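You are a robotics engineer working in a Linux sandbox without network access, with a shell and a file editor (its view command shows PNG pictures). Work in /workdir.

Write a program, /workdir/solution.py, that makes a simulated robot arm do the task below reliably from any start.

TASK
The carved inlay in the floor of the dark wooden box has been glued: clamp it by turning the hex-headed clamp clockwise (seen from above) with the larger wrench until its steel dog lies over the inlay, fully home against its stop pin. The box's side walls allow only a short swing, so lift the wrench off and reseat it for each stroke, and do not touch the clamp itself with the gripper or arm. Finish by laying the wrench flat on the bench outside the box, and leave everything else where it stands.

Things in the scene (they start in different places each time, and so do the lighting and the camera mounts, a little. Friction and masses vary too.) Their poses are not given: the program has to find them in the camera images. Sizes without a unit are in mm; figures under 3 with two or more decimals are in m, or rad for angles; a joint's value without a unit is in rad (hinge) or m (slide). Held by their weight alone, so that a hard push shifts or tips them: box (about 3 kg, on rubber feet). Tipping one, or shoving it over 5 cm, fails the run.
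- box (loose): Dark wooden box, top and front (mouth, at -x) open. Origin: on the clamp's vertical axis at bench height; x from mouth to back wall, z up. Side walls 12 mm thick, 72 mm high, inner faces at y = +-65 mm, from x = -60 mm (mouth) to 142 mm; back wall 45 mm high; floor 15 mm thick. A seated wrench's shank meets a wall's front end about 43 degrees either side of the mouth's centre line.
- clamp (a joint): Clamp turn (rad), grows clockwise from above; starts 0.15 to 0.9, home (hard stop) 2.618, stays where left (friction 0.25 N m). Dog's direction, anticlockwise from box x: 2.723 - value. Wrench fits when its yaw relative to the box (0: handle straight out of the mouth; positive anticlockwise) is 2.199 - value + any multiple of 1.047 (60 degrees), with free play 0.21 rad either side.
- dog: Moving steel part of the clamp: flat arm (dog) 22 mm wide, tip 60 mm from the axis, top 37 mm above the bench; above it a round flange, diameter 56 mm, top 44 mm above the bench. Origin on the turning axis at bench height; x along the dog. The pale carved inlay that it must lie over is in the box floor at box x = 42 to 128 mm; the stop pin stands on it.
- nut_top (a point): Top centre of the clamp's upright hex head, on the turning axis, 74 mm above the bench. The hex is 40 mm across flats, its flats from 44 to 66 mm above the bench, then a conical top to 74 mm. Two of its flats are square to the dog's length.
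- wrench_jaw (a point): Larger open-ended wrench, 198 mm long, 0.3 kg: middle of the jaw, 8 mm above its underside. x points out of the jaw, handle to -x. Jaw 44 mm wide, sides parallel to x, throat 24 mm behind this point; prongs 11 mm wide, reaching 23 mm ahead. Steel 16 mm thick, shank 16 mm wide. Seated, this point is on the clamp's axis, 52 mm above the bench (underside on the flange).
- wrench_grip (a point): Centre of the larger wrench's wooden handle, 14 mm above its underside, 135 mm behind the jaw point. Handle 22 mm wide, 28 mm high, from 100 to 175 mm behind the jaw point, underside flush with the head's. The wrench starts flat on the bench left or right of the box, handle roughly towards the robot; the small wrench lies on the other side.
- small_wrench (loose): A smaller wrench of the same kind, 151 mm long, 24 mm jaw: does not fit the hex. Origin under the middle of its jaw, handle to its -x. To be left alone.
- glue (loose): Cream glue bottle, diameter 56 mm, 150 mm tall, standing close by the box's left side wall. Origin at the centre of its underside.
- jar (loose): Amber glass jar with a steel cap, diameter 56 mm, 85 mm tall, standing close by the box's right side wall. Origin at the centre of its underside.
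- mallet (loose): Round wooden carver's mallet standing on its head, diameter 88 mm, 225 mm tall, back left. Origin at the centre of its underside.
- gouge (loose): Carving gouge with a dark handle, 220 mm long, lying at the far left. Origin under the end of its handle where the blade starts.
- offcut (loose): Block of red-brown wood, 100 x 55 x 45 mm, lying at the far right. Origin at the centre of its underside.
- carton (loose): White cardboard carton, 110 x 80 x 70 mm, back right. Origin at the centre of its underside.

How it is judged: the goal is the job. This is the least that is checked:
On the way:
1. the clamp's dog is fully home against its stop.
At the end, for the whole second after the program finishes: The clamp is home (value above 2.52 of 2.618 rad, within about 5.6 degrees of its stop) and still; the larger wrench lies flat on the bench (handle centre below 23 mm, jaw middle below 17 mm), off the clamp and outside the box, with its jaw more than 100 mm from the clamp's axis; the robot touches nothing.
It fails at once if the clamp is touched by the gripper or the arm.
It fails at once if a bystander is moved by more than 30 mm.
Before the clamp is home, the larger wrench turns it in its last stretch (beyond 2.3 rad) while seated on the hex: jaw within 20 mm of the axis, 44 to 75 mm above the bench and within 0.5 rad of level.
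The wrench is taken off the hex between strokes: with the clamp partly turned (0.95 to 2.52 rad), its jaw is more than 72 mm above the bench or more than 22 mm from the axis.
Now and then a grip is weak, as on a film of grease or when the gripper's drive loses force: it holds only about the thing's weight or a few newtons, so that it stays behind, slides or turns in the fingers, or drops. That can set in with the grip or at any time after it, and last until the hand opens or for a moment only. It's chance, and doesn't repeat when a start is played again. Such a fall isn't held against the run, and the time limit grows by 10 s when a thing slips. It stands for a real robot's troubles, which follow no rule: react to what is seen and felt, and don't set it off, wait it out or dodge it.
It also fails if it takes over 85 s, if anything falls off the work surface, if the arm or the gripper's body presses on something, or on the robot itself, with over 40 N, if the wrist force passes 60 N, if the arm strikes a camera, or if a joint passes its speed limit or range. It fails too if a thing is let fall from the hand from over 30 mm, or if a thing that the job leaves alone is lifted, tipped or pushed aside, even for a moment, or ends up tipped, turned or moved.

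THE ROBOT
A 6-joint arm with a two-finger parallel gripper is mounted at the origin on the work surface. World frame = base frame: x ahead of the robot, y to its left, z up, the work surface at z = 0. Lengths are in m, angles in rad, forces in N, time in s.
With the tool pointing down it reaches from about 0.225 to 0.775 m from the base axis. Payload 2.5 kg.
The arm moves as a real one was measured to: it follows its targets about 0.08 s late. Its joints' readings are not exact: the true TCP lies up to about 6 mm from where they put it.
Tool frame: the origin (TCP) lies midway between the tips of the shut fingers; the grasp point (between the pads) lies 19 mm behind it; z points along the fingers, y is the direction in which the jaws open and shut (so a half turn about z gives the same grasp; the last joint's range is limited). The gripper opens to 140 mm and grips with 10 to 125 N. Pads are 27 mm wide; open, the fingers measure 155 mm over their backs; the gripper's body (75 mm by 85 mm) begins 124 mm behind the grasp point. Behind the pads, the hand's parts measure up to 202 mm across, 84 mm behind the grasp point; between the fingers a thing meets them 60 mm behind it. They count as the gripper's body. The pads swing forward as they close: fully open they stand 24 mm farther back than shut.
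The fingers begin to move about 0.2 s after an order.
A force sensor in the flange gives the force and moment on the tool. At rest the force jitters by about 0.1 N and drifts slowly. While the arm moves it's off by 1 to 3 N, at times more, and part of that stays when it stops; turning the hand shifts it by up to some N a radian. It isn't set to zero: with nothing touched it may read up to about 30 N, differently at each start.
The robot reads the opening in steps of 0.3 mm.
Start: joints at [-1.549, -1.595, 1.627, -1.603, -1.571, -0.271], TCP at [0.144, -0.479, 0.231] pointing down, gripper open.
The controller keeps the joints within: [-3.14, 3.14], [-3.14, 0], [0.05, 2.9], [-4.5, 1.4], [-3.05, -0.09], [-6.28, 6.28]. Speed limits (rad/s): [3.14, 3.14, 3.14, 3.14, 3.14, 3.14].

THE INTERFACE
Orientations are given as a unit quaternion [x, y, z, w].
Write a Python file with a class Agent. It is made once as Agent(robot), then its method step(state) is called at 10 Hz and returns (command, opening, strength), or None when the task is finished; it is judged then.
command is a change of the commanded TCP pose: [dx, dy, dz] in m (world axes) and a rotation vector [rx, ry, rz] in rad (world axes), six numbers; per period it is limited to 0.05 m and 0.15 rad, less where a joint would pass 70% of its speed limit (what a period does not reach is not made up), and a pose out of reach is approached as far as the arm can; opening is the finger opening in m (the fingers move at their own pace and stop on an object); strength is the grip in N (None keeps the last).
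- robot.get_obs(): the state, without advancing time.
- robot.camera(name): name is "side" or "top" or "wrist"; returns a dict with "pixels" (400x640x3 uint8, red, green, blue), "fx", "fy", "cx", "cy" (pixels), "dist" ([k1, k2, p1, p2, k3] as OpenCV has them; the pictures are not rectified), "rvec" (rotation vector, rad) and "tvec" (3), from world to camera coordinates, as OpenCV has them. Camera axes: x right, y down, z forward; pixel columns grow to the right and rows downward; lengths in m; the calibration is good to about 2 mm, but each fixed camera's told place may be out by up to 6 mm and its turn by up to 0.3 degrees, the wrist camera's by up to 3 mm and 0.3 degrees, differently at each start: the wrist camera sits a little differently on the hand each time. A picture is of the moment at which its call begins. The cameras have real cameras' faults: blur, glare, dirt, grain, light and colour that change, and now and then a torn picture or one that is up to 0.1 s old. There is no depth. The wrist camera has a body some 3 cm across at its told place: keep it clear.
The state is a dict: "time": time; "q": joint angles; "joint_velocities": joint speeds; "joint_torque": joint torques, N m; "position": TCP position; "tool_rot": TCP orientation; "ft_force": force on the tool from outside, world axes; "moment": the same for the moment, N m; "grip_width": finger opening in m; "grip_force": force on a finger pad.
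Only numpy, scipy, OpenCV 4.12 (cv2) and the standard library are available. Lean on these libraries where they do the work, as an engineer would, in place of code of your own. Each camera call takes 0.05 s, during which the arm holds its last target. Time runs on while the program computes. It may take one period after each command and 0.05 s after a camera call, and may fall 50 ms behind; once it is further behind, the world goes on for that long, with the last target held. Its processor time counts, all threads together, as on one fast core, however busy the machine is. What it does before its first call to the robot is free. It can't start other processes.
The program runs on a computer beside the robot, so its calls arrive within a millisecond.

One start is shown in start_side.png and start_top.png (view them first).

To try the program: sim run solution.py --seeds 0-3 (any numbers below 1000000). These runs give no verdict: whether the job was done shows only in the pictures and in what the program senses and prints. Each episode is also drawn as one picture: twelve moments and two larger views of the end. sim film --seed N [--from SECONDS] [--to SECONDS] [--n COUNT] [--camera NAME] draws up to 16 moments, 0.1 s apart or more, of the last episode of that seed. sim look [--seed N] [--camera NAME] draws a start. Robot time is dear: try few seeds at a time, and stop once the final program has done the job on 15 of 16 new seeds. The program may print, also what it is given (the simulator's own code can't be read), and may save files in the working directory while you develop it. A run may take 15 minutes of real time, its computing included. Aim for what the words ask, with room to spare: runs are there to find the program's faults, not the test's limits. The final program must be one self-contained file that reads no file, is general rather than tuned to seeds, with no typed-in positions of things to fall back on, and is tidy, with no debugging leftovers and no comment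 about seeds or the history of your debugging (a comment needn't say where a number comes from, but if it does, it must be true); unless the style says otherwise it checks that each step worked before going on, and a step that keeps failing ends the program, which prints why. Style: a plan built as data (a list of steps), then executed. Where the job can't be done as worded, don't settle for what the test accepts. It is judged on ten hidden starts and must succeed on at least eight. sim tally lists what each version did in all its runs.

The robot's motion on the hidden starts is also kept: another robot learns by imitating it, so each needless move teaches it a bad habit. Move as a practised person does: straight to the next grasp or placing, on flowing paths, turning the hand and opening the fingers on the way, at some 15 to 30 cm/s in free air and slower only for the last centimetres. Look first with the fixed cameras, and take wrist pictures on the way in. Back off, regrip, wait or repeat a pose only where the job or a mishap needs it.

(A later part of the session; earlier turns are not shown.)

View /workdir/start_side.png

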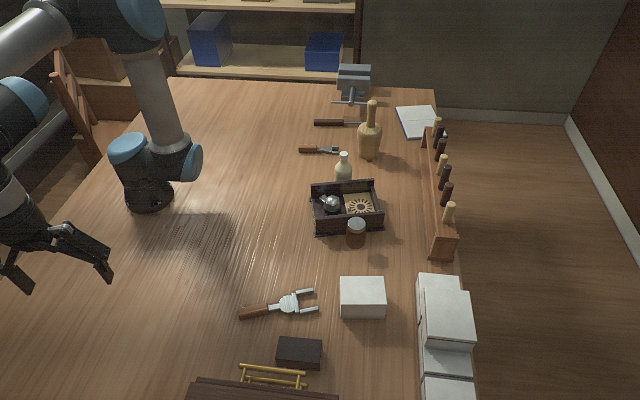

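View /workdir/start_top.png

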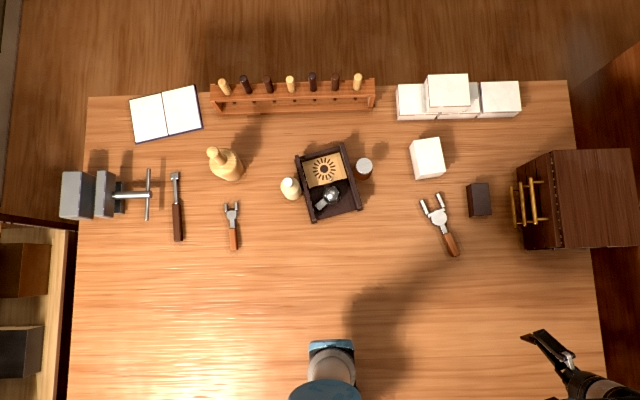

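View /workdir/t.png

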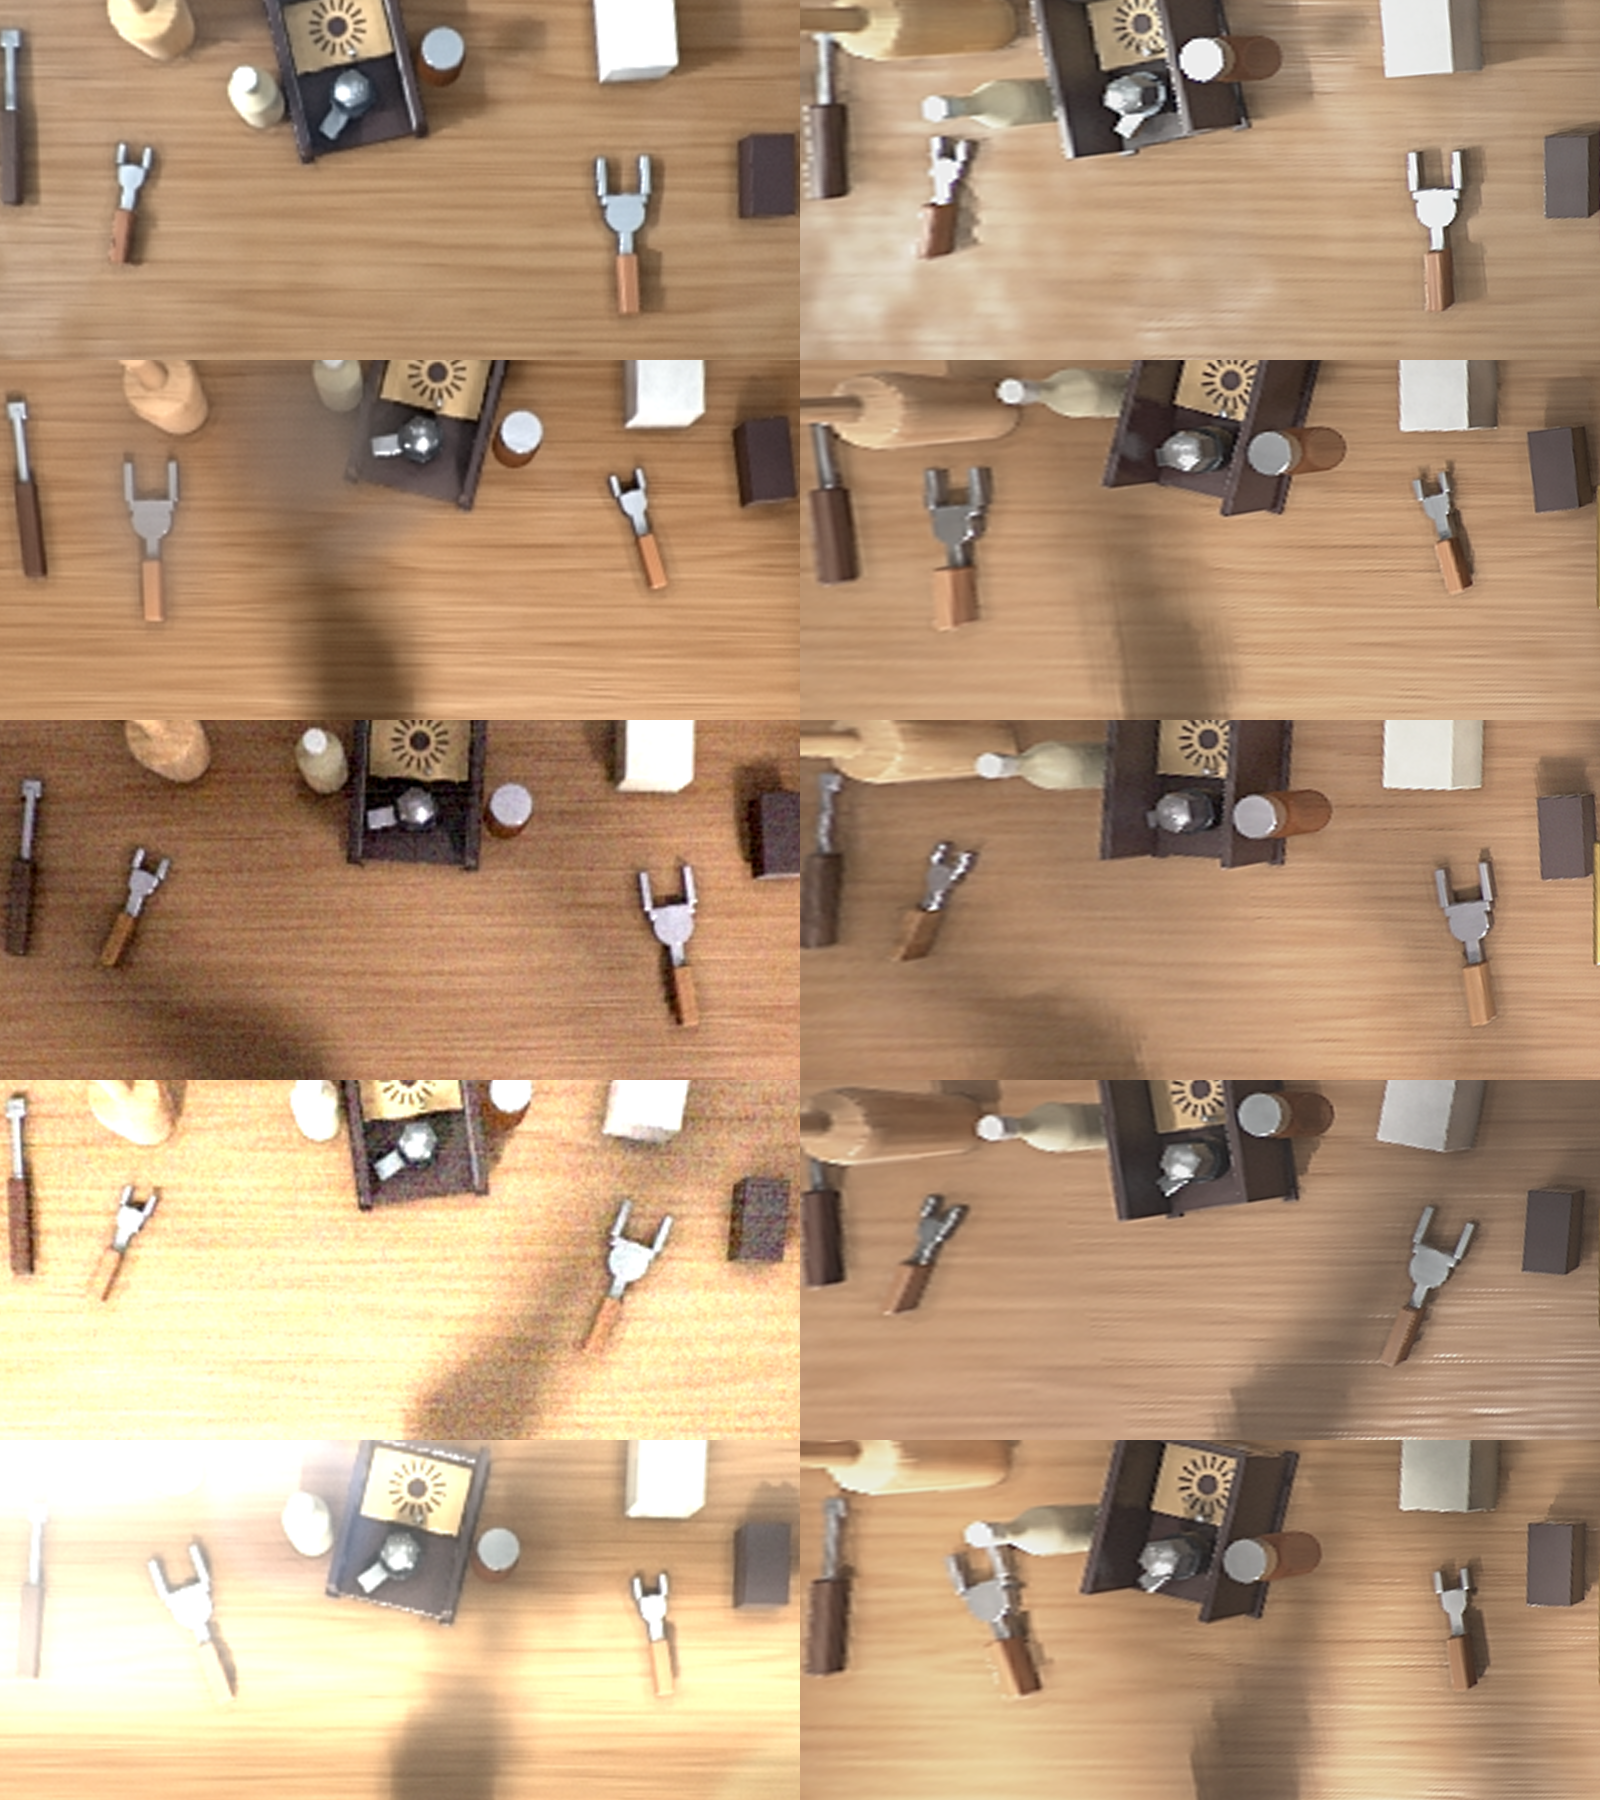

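```bash
cd /workdir; cat > ex.py <<'E'
import pickle, numpy as np
from scipy.spatial.transform import Rotation as R
def down(y): return R.from_euler('z',y)*R.from_euler('x',np.pi)
class Agent:
    def __init__(s, robot):
        s.r=robot; s.g=None; s.L=[]; s.P=[]; s.op=.06; s.f=100
    def step(s, st):
        s.st=st
        if s.g is None:
            s.p=st['position'].copy(); s.R=R.from_quat(st['tool_rot']); s.g=s.run()
        try: p,Rr=next(s.g)
        except StopIteration:
            pickle.dump((s.L,s.P),open('/workdir/d/ex.pk','wb')); return None
        c=np.r_[p-s.p,(Rr*s.R.inv()).as_rotvec()]; s.p,s.R=p,Rr
        s.L.append((st,p,Rr.as_quat()))
        return c,s.op,s.f
    def mv(s,p,y,T):
        p0,R0=s.p,s.R; p=np.array(p); w=(down(y)*R0.inv()).as_rotvec(); n=int(T*10)
        for i in range(1,n+1):
            u=i/n; u=u*u*(3-2*u)
            yield p0+u*(p-p0),R.from_rotvec(u*w)*R0
    def wait(s,n):
        for i in range(n): yield s.p,s.R
    def pic(s,names=('wrist',)):
        st=s.r.get_obs()
        s.P.append((st,{n:s.r.camera(n) for n in names}))
    def run(s):
        yield from s.mv([.396,-.283,.12],.03,2); s.pic()
        yield from s.mv([.396,-.283,.06],.03,.6); yield from s.wait(2); s.pic()
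        yield from s.mv([.396,-.283,.008],.03,.8); s.op=0
        yield from s.wait(10); s.pic()
        yield from s.mv([.396,-.283,.10],.03,1); yield from s.wait(3); s.pic()
        h=np.array([.6254,.0598,0])
        def at(a,z,b=.14): return h+[-b*np.cos(a),-b*np.sin(a),z]
        yield from s.mv(at(.3,.11,.22),.3,2); yield from s.wait(3); s.pic(('wrist','top','side'))
        yield from s.mv(at(.26,.10,.18),.26,1); yield from s.wait(3); s.pic()
        yield from s.mv(at(.26,.092),.26,1); yield from s.wait(3); s.pic()
        yield from s.mv(at(.85,.092),.85,1); yield from s.wait(3); s.pic(('wrist','top','side'))
        yield from s.mv(at(-.4,.092),-.4,1.5); yield from s.wait(3); s.pic()
E
sim run ex.py --seeds 0; cat > v3.py <<'E'
import pickle,cv2,numpy as np
from scipy.spatial.transform import Rotation as R
np.set_printoptions(precision=4,suppress=True,linewidth=200)
L,P=pickle.load(open('d/ex.pk','rb'))
T=[p[1]['wrist']['pixels'][:,:,::-1] for p in P]
cv2.imwrite('t.png',np.vstack([np.hstack(T[i:i+3]) for i in range(0,9,3)]))
for st,p,q in L: print(round(st['time'],2),p,st['position'],(st['ft_force']-L[0][0]['ft_force']).round(1),(st['moment']-L[0][0]['moment']).round(2),round(st['grip_width'],4),round(st['grip_force']))
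E
python3 v3.py
```

View /workdir/t.png

```text
seed 0: ran (15.85 s)
  peaks (forces smoothed over 0.04 s; joint_speed as a share of its limit): {'wrist_N': 1.01, 'joint_speed': 0.49}
seed 0 drawn, picture: /workdir/pics/film_13_0.png
1 run
0.0 [ 0.1461 -0.4773  0.2304] [ 0.1443 -0.4787  0.2312] [0. 0. 0.] [0. 0. 0.] 0.1401 0
0.1 [ 0.1514 -0.4732  0.2281] [ 0.1449 -0.4783  0.2309] [-0.5 -0.3  0.3] [-0.02  0.03 -0.  ] 0.1401 0
0.2 [ 0.1596 -0.4668  0.2244] [ 0.1476 -0.4761  0.2296] [-2.1  0.5 -0.5] [-0.04  0.09  0.  ] 0.1401 0
0.3 [ 0.1705 -0.4584  0.2196] [ 0.1536 -0.4716  0.2271] [-2.  -0.7  0.6] [-0.09  0.08 -0.  ] 0.1176 0
0.4 [ 0.1836 -0.4481  0.2138] [ 0.1625 -0.4647  0.2232] [-2.1 -0.5  0.7] [-0.08  0.06 -0.02] 0.0926 0
0.5 [ 0.1987 -0.4364  0.2072] [ 0.1739 -0.4558  0.2181] [-1.4 -0.4  0.3] [-0.09  0.06 -0.02] 0.0676 0
0.6 [ 0.2152 -0.4236  0.1999] [ 0.1875 -0.4453  0.2121] [-2.8 -0.7  0.2] [-0.09  0.07 -0.02] 0.06 0
0.7 [ 0.2329 -0.4098  0.192 ] [ 0.203  -0.4334  0.2053] [-3.5 -0.3 -0.1] [-0.1   0.08 -0.02] 0.06 0
0.8 [ 0.2513 -0.3955  0.1839] [ 0.2198 -0.4203  0.1979] [-3.5  0.1 -1. ] [-0.12  0.07 -0.04] 0.06 0
0.9 [ 0.2702 -0.3809  0.1756] [ 0.2377 -0.4064  0.1901] [-3.9 -1.  -0.4] [-0.14  0.07 -0.04] 0.06 0
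1.0 [ 0.289  -0.3662  0.1673] [ 0.2562 -0.3921  0.1819] [-3.8 -0.2 -1.1] [-0.17  0.09 -0.05] 0.06 0
1.1 [ 0.3074 -0.3519  0.1591] [ 0.275  -0.3775  0.1736] [-4.  -0.6 -0.7] [-0.19  0.07 -0.07] 0.06 0
1.2 [ 0.3251 -0.3381  0.1513] [ 0.2937 -0.3629  0.1653] [-3.2  0.4 -0.9] [-0.22  0.06 -0.08] 0.06 0
1.3 [ 0.3416 -0.3253  0.144 ] [ 0.3119 -0.3487  0.1572] [-6.7 -1.3 -0.4] [-0.23  0.07 -0.09] 0.06 0
1.4 [ 0.3567 -0.3136  0.1374] [ 0.3292 -0.3352  0.1496] [-5.4  0.7 -0.7] [-0.24  0.04 -0.1 ] 0.06 0
1.5 [ 0.3698 -0.3034  0.1316] [ 0.3453 -0.3226  0.1425] [-5.3 -0.  -0.3] [-0.25  0.03 -0.11] 0.06 0
1.6 [ 0.3807 -0.2949  0.1268] [ 0.3599 -0.3113  0.136 ] [-5.7 -0.6 -0.3] [-0.29  0.01 -0.12] 0.06 0
1.7 [ 0.389  -0.2885  0.1231] [ 0.3724 -0.3014  0.1304] [-6.4 -2.5 -0.3] [-0.32  0.02 -0.13] 0.06 0
1.8 [ 0.3942 -0.2844  0.1208] [ 0.3826 -0.2934  0.1259] [-6.7 -2.6 -0.6] [-0.34 -0.01 -0.14] 0.06 0
1.9 [ 0.396 -0.283  0.12 ] [ 0.39   -0.2876  0.1226] [-5.7 -3.2 -0.3] [-0.34 -0.03 -0.15] 0.06 0
2.0 [ 0.396  -0.283   0.1156] [ 0.3944 -0.2842  0.1207] [-6.4 -2.7 -0.7] [-0.32 -0.03 -0.14] 0.06 0
2.15 [ 0.396  -0.283   0.1044] [ 0.3961 -0.2831  0.1187] [-6.9 -2.3 -0.6] [-0.34 -0.   -0.15] 0.06 0
2.25 [ 0.396 -0.283  0.09 ] [ 0.3962 -0.2832  0.1125] [-6.4 -3.   1.4] [-0.36  0.01 -0.15] 0.06 0
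2.35 [ 0.396  -0.283   0.0756] [ 0.3962 -0.2832  0.1008] [-6.  -3.4 -0.5] [-0.38 -0.01 -0.15] 0.06 0
2.45 [ 0.396  -0.283   0.0644] [ 0.3961 -0.2831  0.0865] [-6.6 -2.  -0.2] [-0.34 -0.   -0.15] 0.06 0
2.55 [ 0.396 -0.283  0.06 ] [ 0.396 -0.283  0.073] [-6.2 -3.  -0.4] [-0.36 -0.01 -0.15] 0.06 0
2.65 [ 0.396 -0.283  0.06 ] [ 0.3958 -0.2828  0.0636] [-5.9 -3.  -0.8] [-0.36 -0.   -0.16] 0.06 0
2.75 [ 0.396 -0.283  0.06 ] [ 0.3959 -0.2829  0.0602] [-6.7 -2.9 -0.9] [-0.36  0.01 -0.15] 0.06 0
2.85 [ 0.396  -0.283   0.0578] [ 0.396 -0.283  0.06 ] [-6.7 -3.3 -0.1] [-0.36  0.   -0.15] 0.06 0
3.0 [ 0.396  -0.283   0.0519] [ 0.3961 -0.2831  0.0593] [-6.5 -3.5  0.1] [-0.35 -0.   -0.15] 0.06 0
3.1 [ 0.396  -0.283   0.0435] [ 0.3961 -0.2831  0.0561] [-5.7 -2.2  0.5] [-0.34 -0.01 -0.15] 0.06 0
3.2 [ 0.396 -0.283  0.034] [ 0.3961 -0.2831  0.0497] [-6.9 -3.4  0.3] [-0.35  0.01 -0.14] 0.06 0
3.3 [ 0.396  -0.283   0.0245] [ 0.3961 -0.2831  0.0412] [-6.6 -3.2 -0.6] [-0.35  0.01 -0.14] 0.06 0
3.4 [ 0.396  -0.283   0.0161] [ 0.3961 -0.2831  0.0317] [-7.4 -3.1  0.6] [-0.33  0.03 -0.14] 0.06 0
3.5 [ 0.396  -0.283   0.0102] [ 0.396  -0.283   0.0225] [-6.1 -2.1 -0.6] [-0.33  0.01 -0.15] 0.06 0
3.6 [ 0.396 -0.283  0.008] [ 0.396  -0.283   0.0148] [-7.  -3.1 -1.4] [-0.37  0.01 -0.14] 0.06 0
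3.7 [ 0.396 -0.283  0.008] [ 0.396  -0.2829  0.0099] [-6.5 -2.9 -0.4] [-0.34  0.01 -0.14] 0.06 0
3.8 [ 0.396 -0.283  0.008] [ 0.3959 -0.2829  0.0081] [-6.4 -3.2 -0.3] [-0.36  0.01 -0.15] 0.06 0
3.9 [ 0.396 -0.283  0.008] [ 0.396 -0.283  0.008] [-6.4 -3.4 -0.2] [-0.36  0.01 -0.15] 0.06 0
4.0 [ 0.396 -0.283  0.008] [ 0.396 -0.283  0.008] [-6.8 -2.9 -0.1] [-0.36  0.01 -0.15] 0.0375 0
4.1 [ 0.396 -0.283  0.008] [ 0.396 -0.283  0.008] [-6.7 -3.1  0.1] [-0.35  0.01 -0.14] 0.0128 0
4.2 [ 0.396 -0.283  0.008] [ 0.396 -0.283  0.008] [-6.6 -2.9  0.1] [-0.35  0.   -0.15] 0.0 0
4.3 [ 0.396 -0.283  0.008] [ 0.396 -0.283  0.008] [-6.6 -2.9  0.1] [-0.35  0.   -0.15] 0.0 0
4.4 [ 0.396 -0.283  0.008] [ 0.396 -0.283  0.008] [-6.7 -2.9  0.2] [-0.35  0.   -0.15] 0.0 0
4.5 [ 0.396 -0.283  0.008] [ 0.396 -0.283  0.008] [-6.4 -3.   0.1] [-0.35  0.01 -0.15] 0.0 0
4.6 [ 0.396 -0.283  0.008] [ 0.396 -0.283  0.008] [-6.5 -2.9 -0. ] [-0.36  0.   -0.15] 0.0 0
4.7 [ 0.396  -0.283   0.0106] [ 0.396 -0.283  0.008] [-6.7 -2.8  0.1] [-0.36  0.   -0.15] 0.0 0
4.85 [ 0.396  -0.283   0.0176] [ 0.3959 -0.2829  0.0088] [-6.4 -3.6 -0.7] [-0.36 -0.   -0.15] 0.0 0
4.95 [ 0.396  -0.283   0.0279] [ 0.3959 -0.2828  0.0125] [-6.2 -2.7 -1.4] [-0.36  0.01 -0.15] 0.0 0
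5.05 [ 0.396  -0.283   0.0404] [ 0.3959 -0.2829  0.0202] [-6.3 -3.3 -1.2] [-0.36 -0.01 -0.16] 0.0 0
5.15 [ 0.396 -0.283  0.054] [ 0.396 -0.283  0.031] [-8.6 -3.6 -1.6] [-0.36  0.03 -0.15] 0.0 0
5.25 [ 0.396  -0.283   0.0676] [ 0.396  -0.283   0.0437] [-6.7 -5.2 -0.5] [-0.38  0.01 -0.15] 0.0 0
5.35 [ 0.396  -0.283   0.0801] [ 0.3961 -0.2831  0.0574] [-6.2 -2.9  0.7] [-0.36 -0.   -0.15] 0.0 0
5.45 [ 0.396  -0.283   0.0904] [ 0.3961 -0.2831  0.0706] [-6.9 -2.8 -0. ] [-0.36  0.   -0.15] 0.0 0
5.55 [ 0.396  -0.283   0.0974] [ 0.3961 -0.2831  0.0826] [-6.4 -2.   1. ] [-0.33 -0.   -0.15] 0.0 0
5.65 [ 0.396 -0.283  0.1  ] [ 0.3961 -0.2831  0.092 ] [-7.1 -3.1  0.3] [-0.36  0.01 -0.15] 0.0 0
5.75 [ 0.396 -0.283  0.1  ] [ 0.3961 -0.2832  0.0979] [-6.  -3.1  0.4] [-0.34 -0.   -0.15] 0.0 0
5.85 [ 0.396 -0.283  0.1  ] [ 0.3961 -0.2831  0.0999] [-6.4 -2.4 -0.7] [-0.34 -0.   -0.15] 0.0 0
5.95 [ 0.396 -0.283  0.1  ] [ 0.396  -0.2831  0.1   ] [-6.  -2.8 -0.8] [-0.35 -0.   -0.15] 0.0 0
6.05 [ 0.3961 -0.281   0.1001] [ 0.396 -0.283  0.1  ] [-6.3 -2.7 -0.7] [-0.35  0.   -0.15] 0.0 0
6.2 [ 0.3965 -0.2752  0.1003] [ 0.396  -0.2824  0.1   ] [-5.9 -3.1 -0.4] [-0.38 -0.01 -0.16] 0.0 0
6.3 [ 0.3972 -0.2661  0.1006] [ 0.3962 -0.2793  0.1001] [-7.2 -3.7 -0.3] [-0.4   0.01 -0.15] 0.0 0
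6.4 [ 0.398  -0.2541  0.101 ] [ 0.3967 -0.2728  0.1003] [-6.8 -3.8 -0.7] [-0.42  0.   -0.15] 0.0 0
6.5 [ 0.399  -0.2396  0.1016] [ 0.3974 -0.263   0.1007] [-7.9 -4.2 -0.7] [-0.43  0.01 -0.16] 0.0 0
6.6 [ 0.4002 -0.223   0.1022] [ 0.3983 -0.2504  0.1012] [-6.9 -4.7 -0.5] [-0.42 -0.01 -0.16] 0.0 0
6.7 [ 0.4014 -0.2047  0.1028] [ 0.3994 -0.2354  0.1017] [-4.6 -3.6  0.5] [-0.39 -0.02 -0.16] 0.0 0
6.8 [ 0.4028 -0.1852  0.1035] [ 0.4006 -0.2184  0.1024] [-7.3 -3.9 -0.9] [-0.39 -0.   -0.15] 0.0 0
6.9 [ 0.4042 -0.1649  0.1043] [ 0.4019 -0.1998  0.103 ] [-7.3 -4.3  2.5] [-0.4  -0.02 -0.16] 0.0 0
7.0 [ 0.4056 -0.1441  0.105 ] [ 0.4033 -0.1801  0.1037] [-6.7 -3.8 -0.1] [-0.4  -0.02 -0.16] 0.0 0
7.1 [ 0.4071 -0.1233  0.1057] [ 0.4047 -0.1597  0.1045] [-6.4 -3.2  0.8] [-0.38 -0.02 -0.16] 0.0 0
7.2 [ 0.4085 -0.103   0.1065] [ 0.4062 -0.139   0.1052] [-7.  -3.4  0. ] [-0.37 -0.04 -0.17] 0.0 0
7.3 [ 0.4098 -0.0835  0.1072] [ 0.4076 -0.1184  0.106 ] [-6.7 -4.7 -0.9] [-0.42 -0.05 -0.18] 0.0 0
7.4 [ 0.4111 -0.0652  0.1078] [ 0.409  -0.0983  0.1067] [-7.  -4.   1.1] [-0.4  -0.05 -0.17] 0.0 0
7.5 [ 0.4122 -0.0486  0.1084] [ 0.4103 -0.0791  0.1074] [-6.7 -3.6  0.3] [-0.36 -0.06 -0.19] 0.0 0
7.6 [ 0.4132 -0.0341  0.109 ] [ 0.4115 -0.0612  0.108 ] [-6.3 -4.  -1. ] [-0.38 -0.07 -0.18] 0.0 0
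7.7 [ 0.4141 -0.0221  0.1094] [ 0.4126 -0.0452  0.1086] [-6.9 -3.6 -1.4] [-0.37 -0.06 -0.18] 0.0 0
7.8 [ 0.4147 -0.013   0.1097] [ 0.4135 -0.0313  0.1091] [-6.7 -3.9 -0.1] [-0.39 -0.05 -0.18] 0.0 0
7.9 [ 0.4151 -0.0072  0.1099] [ 0.4142 -0.02    0.1095] [-6.7 -3.3  0.3] [-0.36 -0.08 -0.19] 0.0 0
8.0 [ 0.4152 -0.0052  0.11  ] [ 0.4148 -0.0118  0.1098] [-7.6 -4.4  0. ] [-0.35 -0.05 -0.18] 0.0 0
8.1 [ 0.4152 -0.0052  0.11  ] [ 0.4151 -0.007   0.11  ] [-6.4 -3.7  0. ] [-0.35 -0.08 -0.19] 0.0 0
8.2 [ 0.4152 -0.0052  0.11  ] [ 0.4152 -0.0053  0.11  ] [-6.9 -4.6 -0.1] [-0.38 -0.06 -0.18] 0.0 0
8.3 [ 0.4152 -0.0052  0.11  ] [ 0.4152 -0.0052  0.11  ] [-7.  -4.8 -0.2] [-0.41 -0.05 -0.18] 0.0 0
8.4 [ 0.4162 -0.0047  0.1097] [ 0.4152 -0.0052  0.11  ] [-7.2 -5.1 -0. ] [-0.41 -0.05 -0.18] 0.0 0
8.65 [ 0.419  -0.0033  0.109 ] [ 0.4156 -0.005   0.1099] [-7.3 -5.5 -0.2] [-0.42 -0.04 -0.18] 0.0 0
8.75 [ 0.4231 -0.0012  0.1078] [ 0.4171 -0.0043  0.1095] [-6.6 -4.3 -0.3] [-0.41 -0.04 -0.18] 0.0 0
8.85 [0.428  0.0014 0.1065] [ 0.4201 -0.0027  0.1087] [-7.8 -4.1 -0.5] [-0.4  -0.03 -0.18] 0.0 0
8.95 [0.4333 0.0042 0.105 ] [ 0.4244 -0.0006  0.1075] [-9.  -5.6 -0.4] [-0.43 -0.01 -0.17] 0.0 0
9.05 [0.4387 0.0069 0.1035] [0.4294 0.002  0.1061] [-8.2 -5.2 -0.4] [-0.41 -0.02 -0.17] 0.0 0
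9.15 [0.4436 0.0095 0.1022] [0.4347 0.0048 0.1047] [-6.6 -4.   0.2] [-0.37 -0.05 -0.17] 0.0 0
9.25 [0.4477 0.0116 0.101 ] [0.4399 0.0075 0.1032] [-7.1 -4.5  0.2] [-0.39 -0.05 -0.18] 0.0 0
9.35 [0.4504 0.013  0.1003] [0.4446 0.0099 0.1019] [-6.  -4.2 -0.8] [-0.39 -0.09 -0.19] 0.0 0
9.45 [0.4514 0.0135 0.1   ] [0.4483 0.0119 0.1009] [-7.2 -4.3  0.1] [-0.39 -0.05 -0.17] 0.0 0
9.55 [0.4514 0.0135 0.1   ] [0.4505 0.0131 0.1003] [-6.9 -4.4 -0.5] [-0.39 -0.06 -0.18] 0.0 0
9.65 [0.4514 0.0135 0.1   ] [0.4514 0.0135 0.1   ] [-7.3 -5.   0.1] [-0.4  -0.04 -0.17] 0.0 0
9.75 [0.4514 0.0135 0.1   ] [0.4514 0.0135 0.1   ] [-7.6 -5.2 -0.1] [-0.41 -0.03 -0.17] 0.0 0
9.85 [0.4525 0.0138 0.0998] [0.4515 0.0135 0.1   ] [-7.2 -4.9  0.2] [-0.41 -0.03 -0.17] 0.0 0
10.0 [0.4555 0.0146 0.0992] [0.4518 0.0136 0.1   ] [-7.6 -5.  -0.3] [-0.42 -0.01 -0.17] 0.0 0
10.1 [0.4598 0.0157 0.0983] [0.4534 0.014  0.0996] [-6.9 -4.   0.5] [-0.37 -0.03 -0.18] 0.0 0
10.2 [0.4651 0.0171 0.0972] [0.4567 0.0149 0.099 ] [-7.8 -4.2 -0.9] [-0.41 -0.01 -0.17] 0.0 0
10.3 [0.4708 0.0187 0.096 ] [0.4612 0.0161 0.0981] [-6.9 -4.6  0.4] [-0.39 -0.04 -0.17] 0.0 0
10.4 [0.4765 0.0202 0.0948] [0.4665 0.0175 0.0969] [-7.4 -3.4 -0. ] [-0.37 -0.04 -0.18] 0.0 0
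10.5 [0.4818 0.0216 0.0937] [0.4722 0.019  0.0957] [-7.2 -4.3  0.5] [-0.38 -0.04 -0.17] 0.0 0
10.6 [0.4861 0.0227 0.0928] [0.4778 0.0205 0.0946] [-6.5 -4.6  0.2] [-0.39 -0.05 -0.17] 0.0 0
10.7 [0.489  0.0235 0.0922] [0.4827 0.0218 0.0935] [-6.2 -4.3  0.8] [-0.37 -0.05 -0.18] 0.0 0
10.8 [0.4901 0.0238 0.092 ] [0.4867 0.0229 0.0927] [-7.5 -4.7 -0. ] [-0.38 -0.06 -0.18] 0.0 0
10.9 [0.4901 0.0238 0.092 ] [0.4892 0.0235 0.0922] [-6.7 -4.  -0.2] [-0.37 -0.07 -0.18] 0.0 0
11.0 [0.4901 0.0238 0.092 ] [0.49   0.0238 0.092 ] [-6.6 -3.9 -1.1] [-0.39 -0.06 -0.18] 0.0 0
11.1 [0.4901 0.0238 0.092 ] [0.4901 0.0238 0.092 ] [-7.  -4.4 -0.8] [-0.39 -0.04 -0.18] 0.0 0
11.2 [0.4913 0.0219 0.092 ] [0.4901 0.0238 0.092 ] [-7.  -4.1 -0.9] [-0.39 -0.04 -0.18] 0.0 0
11.35 [0.4946 0.0166 0.092 ] [0.4905 0.0232 0.092 ] [-8.  -3.6 -0.6] [-0.34 -0.01 -0.18] 0.0 0
11.45 [0.4994 0.0089 0.092 ] [0.4923 0.0204 0.092 ] [-7.2 -4.4 -1.4] [-0.35 -0.03 -0.19] 0.0 0
11.55 [ 0.5052 -0.0005  0.092 ] [0.4959 0.0146 0.092 ] [-7.6 -4.  -0.9] [-0.35 -0.04 -0.18] 0.0 0
11.65 [ 0.5116 -0.0108  0.092 ] [0.5009 0.0065 0.0921] [-6.4 -4.9  0.9] [-0.39 -0.08 -0.2 ] 0.0 0
11.75 [ 0.5179 -0.021   0.092 ] [ 0.5068 -0.0031  0.092 ] [-7.  -6.5 -0.1] [-0.4  -0.09 -0.2 ] 0.0 0
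11.85 [ 0.5237 -0.0304  0.092 ] [ 0.5132 -0.0133  0.092 ] [-7.7 -6.6  0.4] [-0.43 -0.13 -0.21] 0.0 0
11.95 [ 0.5285 -0.0382  0.092 ] [ 0.5193 -0.0233  0.092 ] [-4.9 -7.1 -1. ] [-0.45 -0.18 -0.22] 0.0 0
12.05 [ 0.5318 -0.0434  0.092 ] [ 0.5249 -0.0322  0.092 ] [-7.  -6.3 -1.4] [-0.46 -0.19 -0.22] 0.0 0
12.15 [ 0.533  -0.0454  0.092 ] [ 0.5293 -0.0394  0.092 ] [-5.3 -7.4 -0.7] [-0.48 -0.24 -0.23] 0.0 0
12.25 [ 0.533  -0.0454  0.092 ] [ 0.532  -0.0438  0.092 ] [-7.  -6.2 -0. ] [-0.47 -0.21 -0.23] 0.0 0
12.35 [ 0.533  -0.0454  0.092 ] [ 0.5329 -0.0453  0.092 ] [-6.8 -6.6  0.1] [-0.45 -0.21 -0.22] 0.0 0
12.45 [ 0.533  -0.0454  0.092 ] [ 0.533  -0.0454  0.092 ] [-7.3 -6.9  0.2] [-0.44 -0.2  -0.23] 0.0 0
12.55 [ 0.5325 -0.0433  0.092 ] [ 0.533  -0.0454  0.092 ] [-6.9 -6.8  0.2] [-0.43 -0.21 -0.23] 0.0 0
12.8 [ 0.5312 -0.0376  0.092 ] [ 0.5329 -0.0448  0.092 ] [-6.4 -6.6 -0.3] [-0.47 -0.24 -0.24] 0.0 0
12.9 [ 0.5292 -0.0288  0.092 ] [ 0.5322 -0.0417  0.092 ] [-6.9 -7.9 -0.8] [-0.53 -0.21 -0.22] 0.0 0
13.0 [ 0.5266 -0.0174  0.092 ] [ 0.5307 -0.0353  0.092 ] [-6.  -8.   0.3] [-0.48 -0.21 -0.23] 0.0 0
13.1 [ 0.5235 -0.004   0.092 ] [ 0.5285 -0.0258  0.092 ] [-6.3 -5.9 -1.1] [-0.48 -0.19 -0.22] 0.0 0
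13.2 [0.5201 0.0108 0.092 ] [ 0.5259 -0.0139  0.092 ] [-7.2 -6.8  0.3] [-0.49 -0.15 -0.21] 0.0 0
13.3 [0.5166 0.0265 0.092 ] [ 0.5228 -0.0002  0.092 ] [-5.7 -6.  -1.2] [-0.45 -0.12 -0.2 ] 0.0 0
13.4 [0.5129 0.0424 0.092 ] [0.5193 0.0147 0.092 ] [-7.  -4.8 -0.6] [-0.42 -0.05 -0.17] 0.0 0
13.5 [0.5093 0.0581 0.092 ] [0.5157 0.0305 0.092 ] [-7.2 -3.6 -0.4] [-0.38 -0.07 -0.18] 0.0 0
13.6 [0.5059 0.0729 0.092 ] [0.5121 0.0463 0.0921] [-6.8 -3.3 -1.5] [-0.36 -0.03 -0.17] 0.0 0
13.7 [0.5029 0.0863 0.092 ] [0.5086 0.0617 0.092 ] [-6.5 -3.6 -0.9] [-0.34  0.   -0.15] 0.0 0
13.8 [0.5003 0.0977 0.092 ] [0.5053 0.0761 0.092 ] [-6.6 -4.3  1. ] [-0.29 -0.   -0.15] 0.0 0
13.9 [0.4982 0.1066 0.092 ] [0.5023 0.089  0.092 ] [-7.3 -2.9 -0.2] [-0.25  0.06 -0.12] 0.0 0
14.0 [0.4969 0.1123 0.092 ] [0.4998 0.0997 0.092 ] [-5.1 -0.7  0.8] [-0.22  0.01 -0.12] 0.0 0
14.1 [0.4965 0.1143 0.092 ] [0.498  0.1078 0.092 ] [-5.5 -0.8  1.2] [-0.2   0.05 -0.11] 0.0 0
14.2 [0.4965 0.1143 0.092 ] [0.4969 0.1126 0.092 ] [-5.3 -1.  -0.5] [-0.19  0.07 -0.1 ] 0.0 0
14.3 [0.4965 0.1143 0.092 ] [0.4965 0.1142 0.092 ] [-5.1 -1.  -0.3] [-0.19  0.06 -0.1 ] 0.0 0
14.4 [0.4965 0.1143 0.092 ] [0.4965 0.1143 0.092 ] [-4.8 -1.6 -0.5] [-0.22  0.05 -0.1 ] 0.0 0
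```

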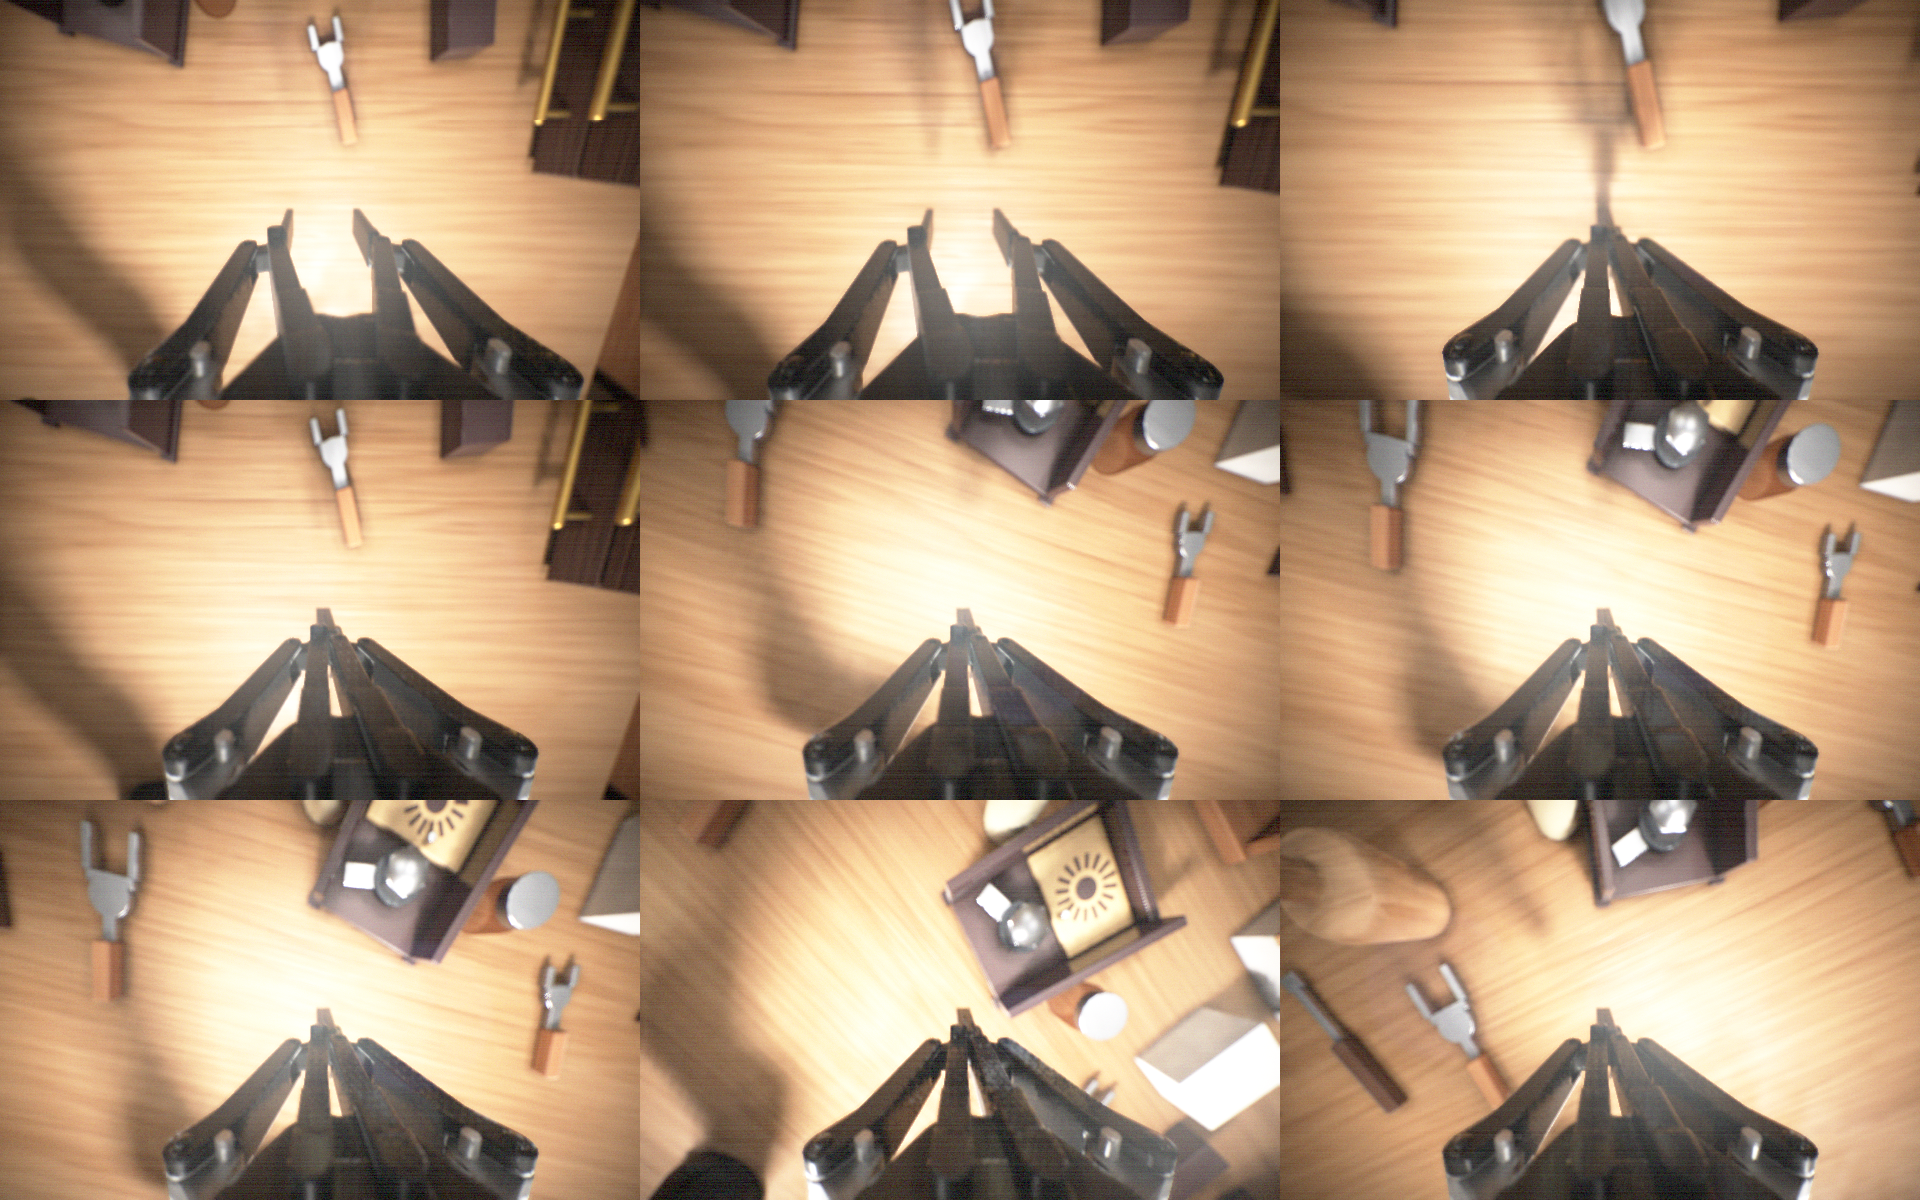

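```bash
cd /workdir; cp d/ex.pk d/ex0.pk; sim run ex.py --seeds 1; python3 v3.py | sed -n '36,62p;108,112p'
```

View /workdir/t.png

```text
seed 1: ran (15.85 s)
  peaks (forces smoothed over 0.04 s; joint_speed as a share of its limit): {'wrist_N': 10.58, 'joint_speed': 0.49}
seed 1 drawn, picture: /workdir/pics/film_14_1.png
1 run
3.6 [ 0.396 -0.283  0.008] [ 0.3959 -0.2829  0.0148] [ 1.7  4.5 -1. ] [-0.05  0.09 -0.22] 0.06 0
3.7 [ 0.396 -0.283  0.008] [ 0.3959 -0.2829  0.0099] [ 1.2  4.7 -1.3] [-0.06  0.11 -0.21] 0.06 0
3.8 [ 0.396 -0.283  0.008] [ 0.3959 -0.2829  0.0081] [ 1.5  5.7 -0.7] [-0.05  0.1  -0.2 ] 0.06 0
3.9 [ 0.396 -0.283  0.008] [ 0.396 -0.283  0.008] [ 0.9  5.7 -0.2] [-0.05  0.1  -0.2 ] 0.06 0
4.0 [ 0.396 -0.283  0.008] [ 0.396  -0.2831  0.0081] [0.7 3.9 0.3] [-0.42  0.16 -0.21] 0.0375 0
4.1 [ 0.396 -0.283  0.008] [ 0.3964 -0.2836  0.0086] [ 2.4 12.4 10.5] [ 1.69 -0.34  0.26] 0.0175 98
4.2 [ 0.396 -0.283  0.008] [ 0.3965 -0.2835  0.0086] [2.  5.1 6.6] [-0.2  -0.2  -0.25] 0.0175 98
4.3 [ 0.396 -0.283  0.008] [ 0.3965 -0.2835  0.0086] [1.8 5.2 6.6] [-0.2  -0.2  -0.26] 0.0175 98
4.4 [ 0.396 -0.283  0.008] [ 0.3965 -0.2835  0.0086] [2.  5.  6.7] [-0.2  -0.2  -0.26] 0.0175 98
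4.5 [ 0.396 -0.283  0.008] [ 0.3965 -0.2835  0.0086] [2.1 5.2 6.9] [-0.2  -0.2  -0.26] 0.0175 98
4.6 [ 0.396 -0.283  0.008] [ 0.3965 -0.2835  0.0086] [2.2 5.1 6.4] [-0.2  -0.19 -0.26] 0.0175 98
4.7 [ 0.396  -0.283   0.0106] [ 0.3965 -0.2835  0.0086] [1.8 5.  6.6] [-0.2  -0.19 -0.26] 0.0175 98
4.85 [ 0.396  -0.283   0.0176] [ 0.3961 -0.2831  0.009 ] [ 2.2  4.7 -1.5] [-0.19 -0.1  -0.25] 0.0175 97
4.95 [ 0.396  -0.283   0.0279] [ 0.3956 -0.2826  0.0123] [ 1.1  3.9 -4.9] [-0.03  0.37 -0.21] 0.0175 97
5.05 [ 0.396  -0.283   0.0404] [ 0.3956 -0.2827  0.0199] [ 0.3  4.8 -4.4] [-0.06  0.34 -0.21] 0.0175 97
5.15 [ 0.396 -0.283  0.054] [ 0.3957 -0.2827  0.0307] [ 1.5  4.6 -3.5] [-0.07  0.33 -0.21] 0.0175 97
5.25 [ 0.396  -0.283   0.0676] [ 0.3957 -0.2828  0.0434] [ 1.2  5.6 -5.5] [-0.07  0.33 -0.21] 0.0175 97
5.35 [ 0.396  -0.283   0.0801] [ 0.3958 -0.2829  0.057 ] [ 1.3  3.1 -3.8] [-0.08  0.33 -0.22] 0.0175 97
5.45 [ 0.396  -0.283   0.0904] [ 0.3958 -0.2829  0.0703] [ 1.6  4.5 -4.1] [-0.08  0.32 -0.22] 0.0175 97
5.55 [ 0.396  -0.283   0.0974] [ 0.3959 -0.2829  0.0823] [ 2.3  4.5 -3.3] [-0.07  0.32 -0.21] 0.0175 97
5.65 [ 0.396 -0.283  0.1  ] [ 0.3959 -0.2829  0.0917] [ 1.9  5.  -4.7] [-0.07  0.33 -0.21] 0.0175 97
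5.75 [ 0.396 -0.283  0.1  ] [ 0.3959 -0.283   0.0976] [ 1.8  5.4 -3.2] [-0.08  0.31 -0.22] 0.0175 97
5.85 [ 0.396 -0.283  0.1  ] [ 0.3959 -0.2829  0.0996] [ 1.3  4.5 -3.6] [-0.07  0.33 -0.23] 0.0175 97
5.95 [ 0.396 -0.283  0.1  ] [ 0.3958 -0.2828  0.0997] [ 0.9  4.9 -4.1] [-0.07  0.33 -0.21] 0.0175 97
6.05 [ 0.3961 -0.281   0.1001] [ 0.3958 -0.2828  0.0997] [ 1.   4.9 -3.9] [-0.07  0.33 -0.22] 0.0175 97
6.2 [ 0.3965 -0.2752  0.1003] [ 0.3958 -0.2822  0.0997] [ 0.4  5.  -3.6] [-0.1   0.34 -0.22] 0.0175 97
6.3 [ 0.3972 -0.2661  0.1006] [ 0.396  -0.2792  0.0998] [ 1.2  4.4 -4.3] [-0.15  0.34 -0.22] 0.0175 97
11.1 [0.4901 0.0238 0.092 ] [0.4898 0.0239 0.0917] [ 1.1  5.8 -3.7] [-0.12  0.32 -0.22] 0.0175 97
11.2 [0.4913 0.0219 0.092 ] [0.4898 0.0239 0.0917] [ 1.2  5.7 -3.8] [-0.12  0.32 -0.22] 0.0175 97
11.35 [0.4946 0.0166 0.092 ] [0.4902 0.0232 0.0917] [ 1.3  6.6 -3.9] [-0.08  0.35 -0.22] 0.0175 97
11.45 [0.4994 0.0089 0.092 ] [0.4919 0.0204 0.0917] [ 1.   5.6 -3.7] [-0.07  0.35 -0.22] 0.0175 97
11.55 [ 0.5052 -0.0005  0.092 ] [0.4956 0.0147 0.0917] [ 0.4  6.1 -2.5] [-0.09  0.34 -0.21] 0.0175 97
```

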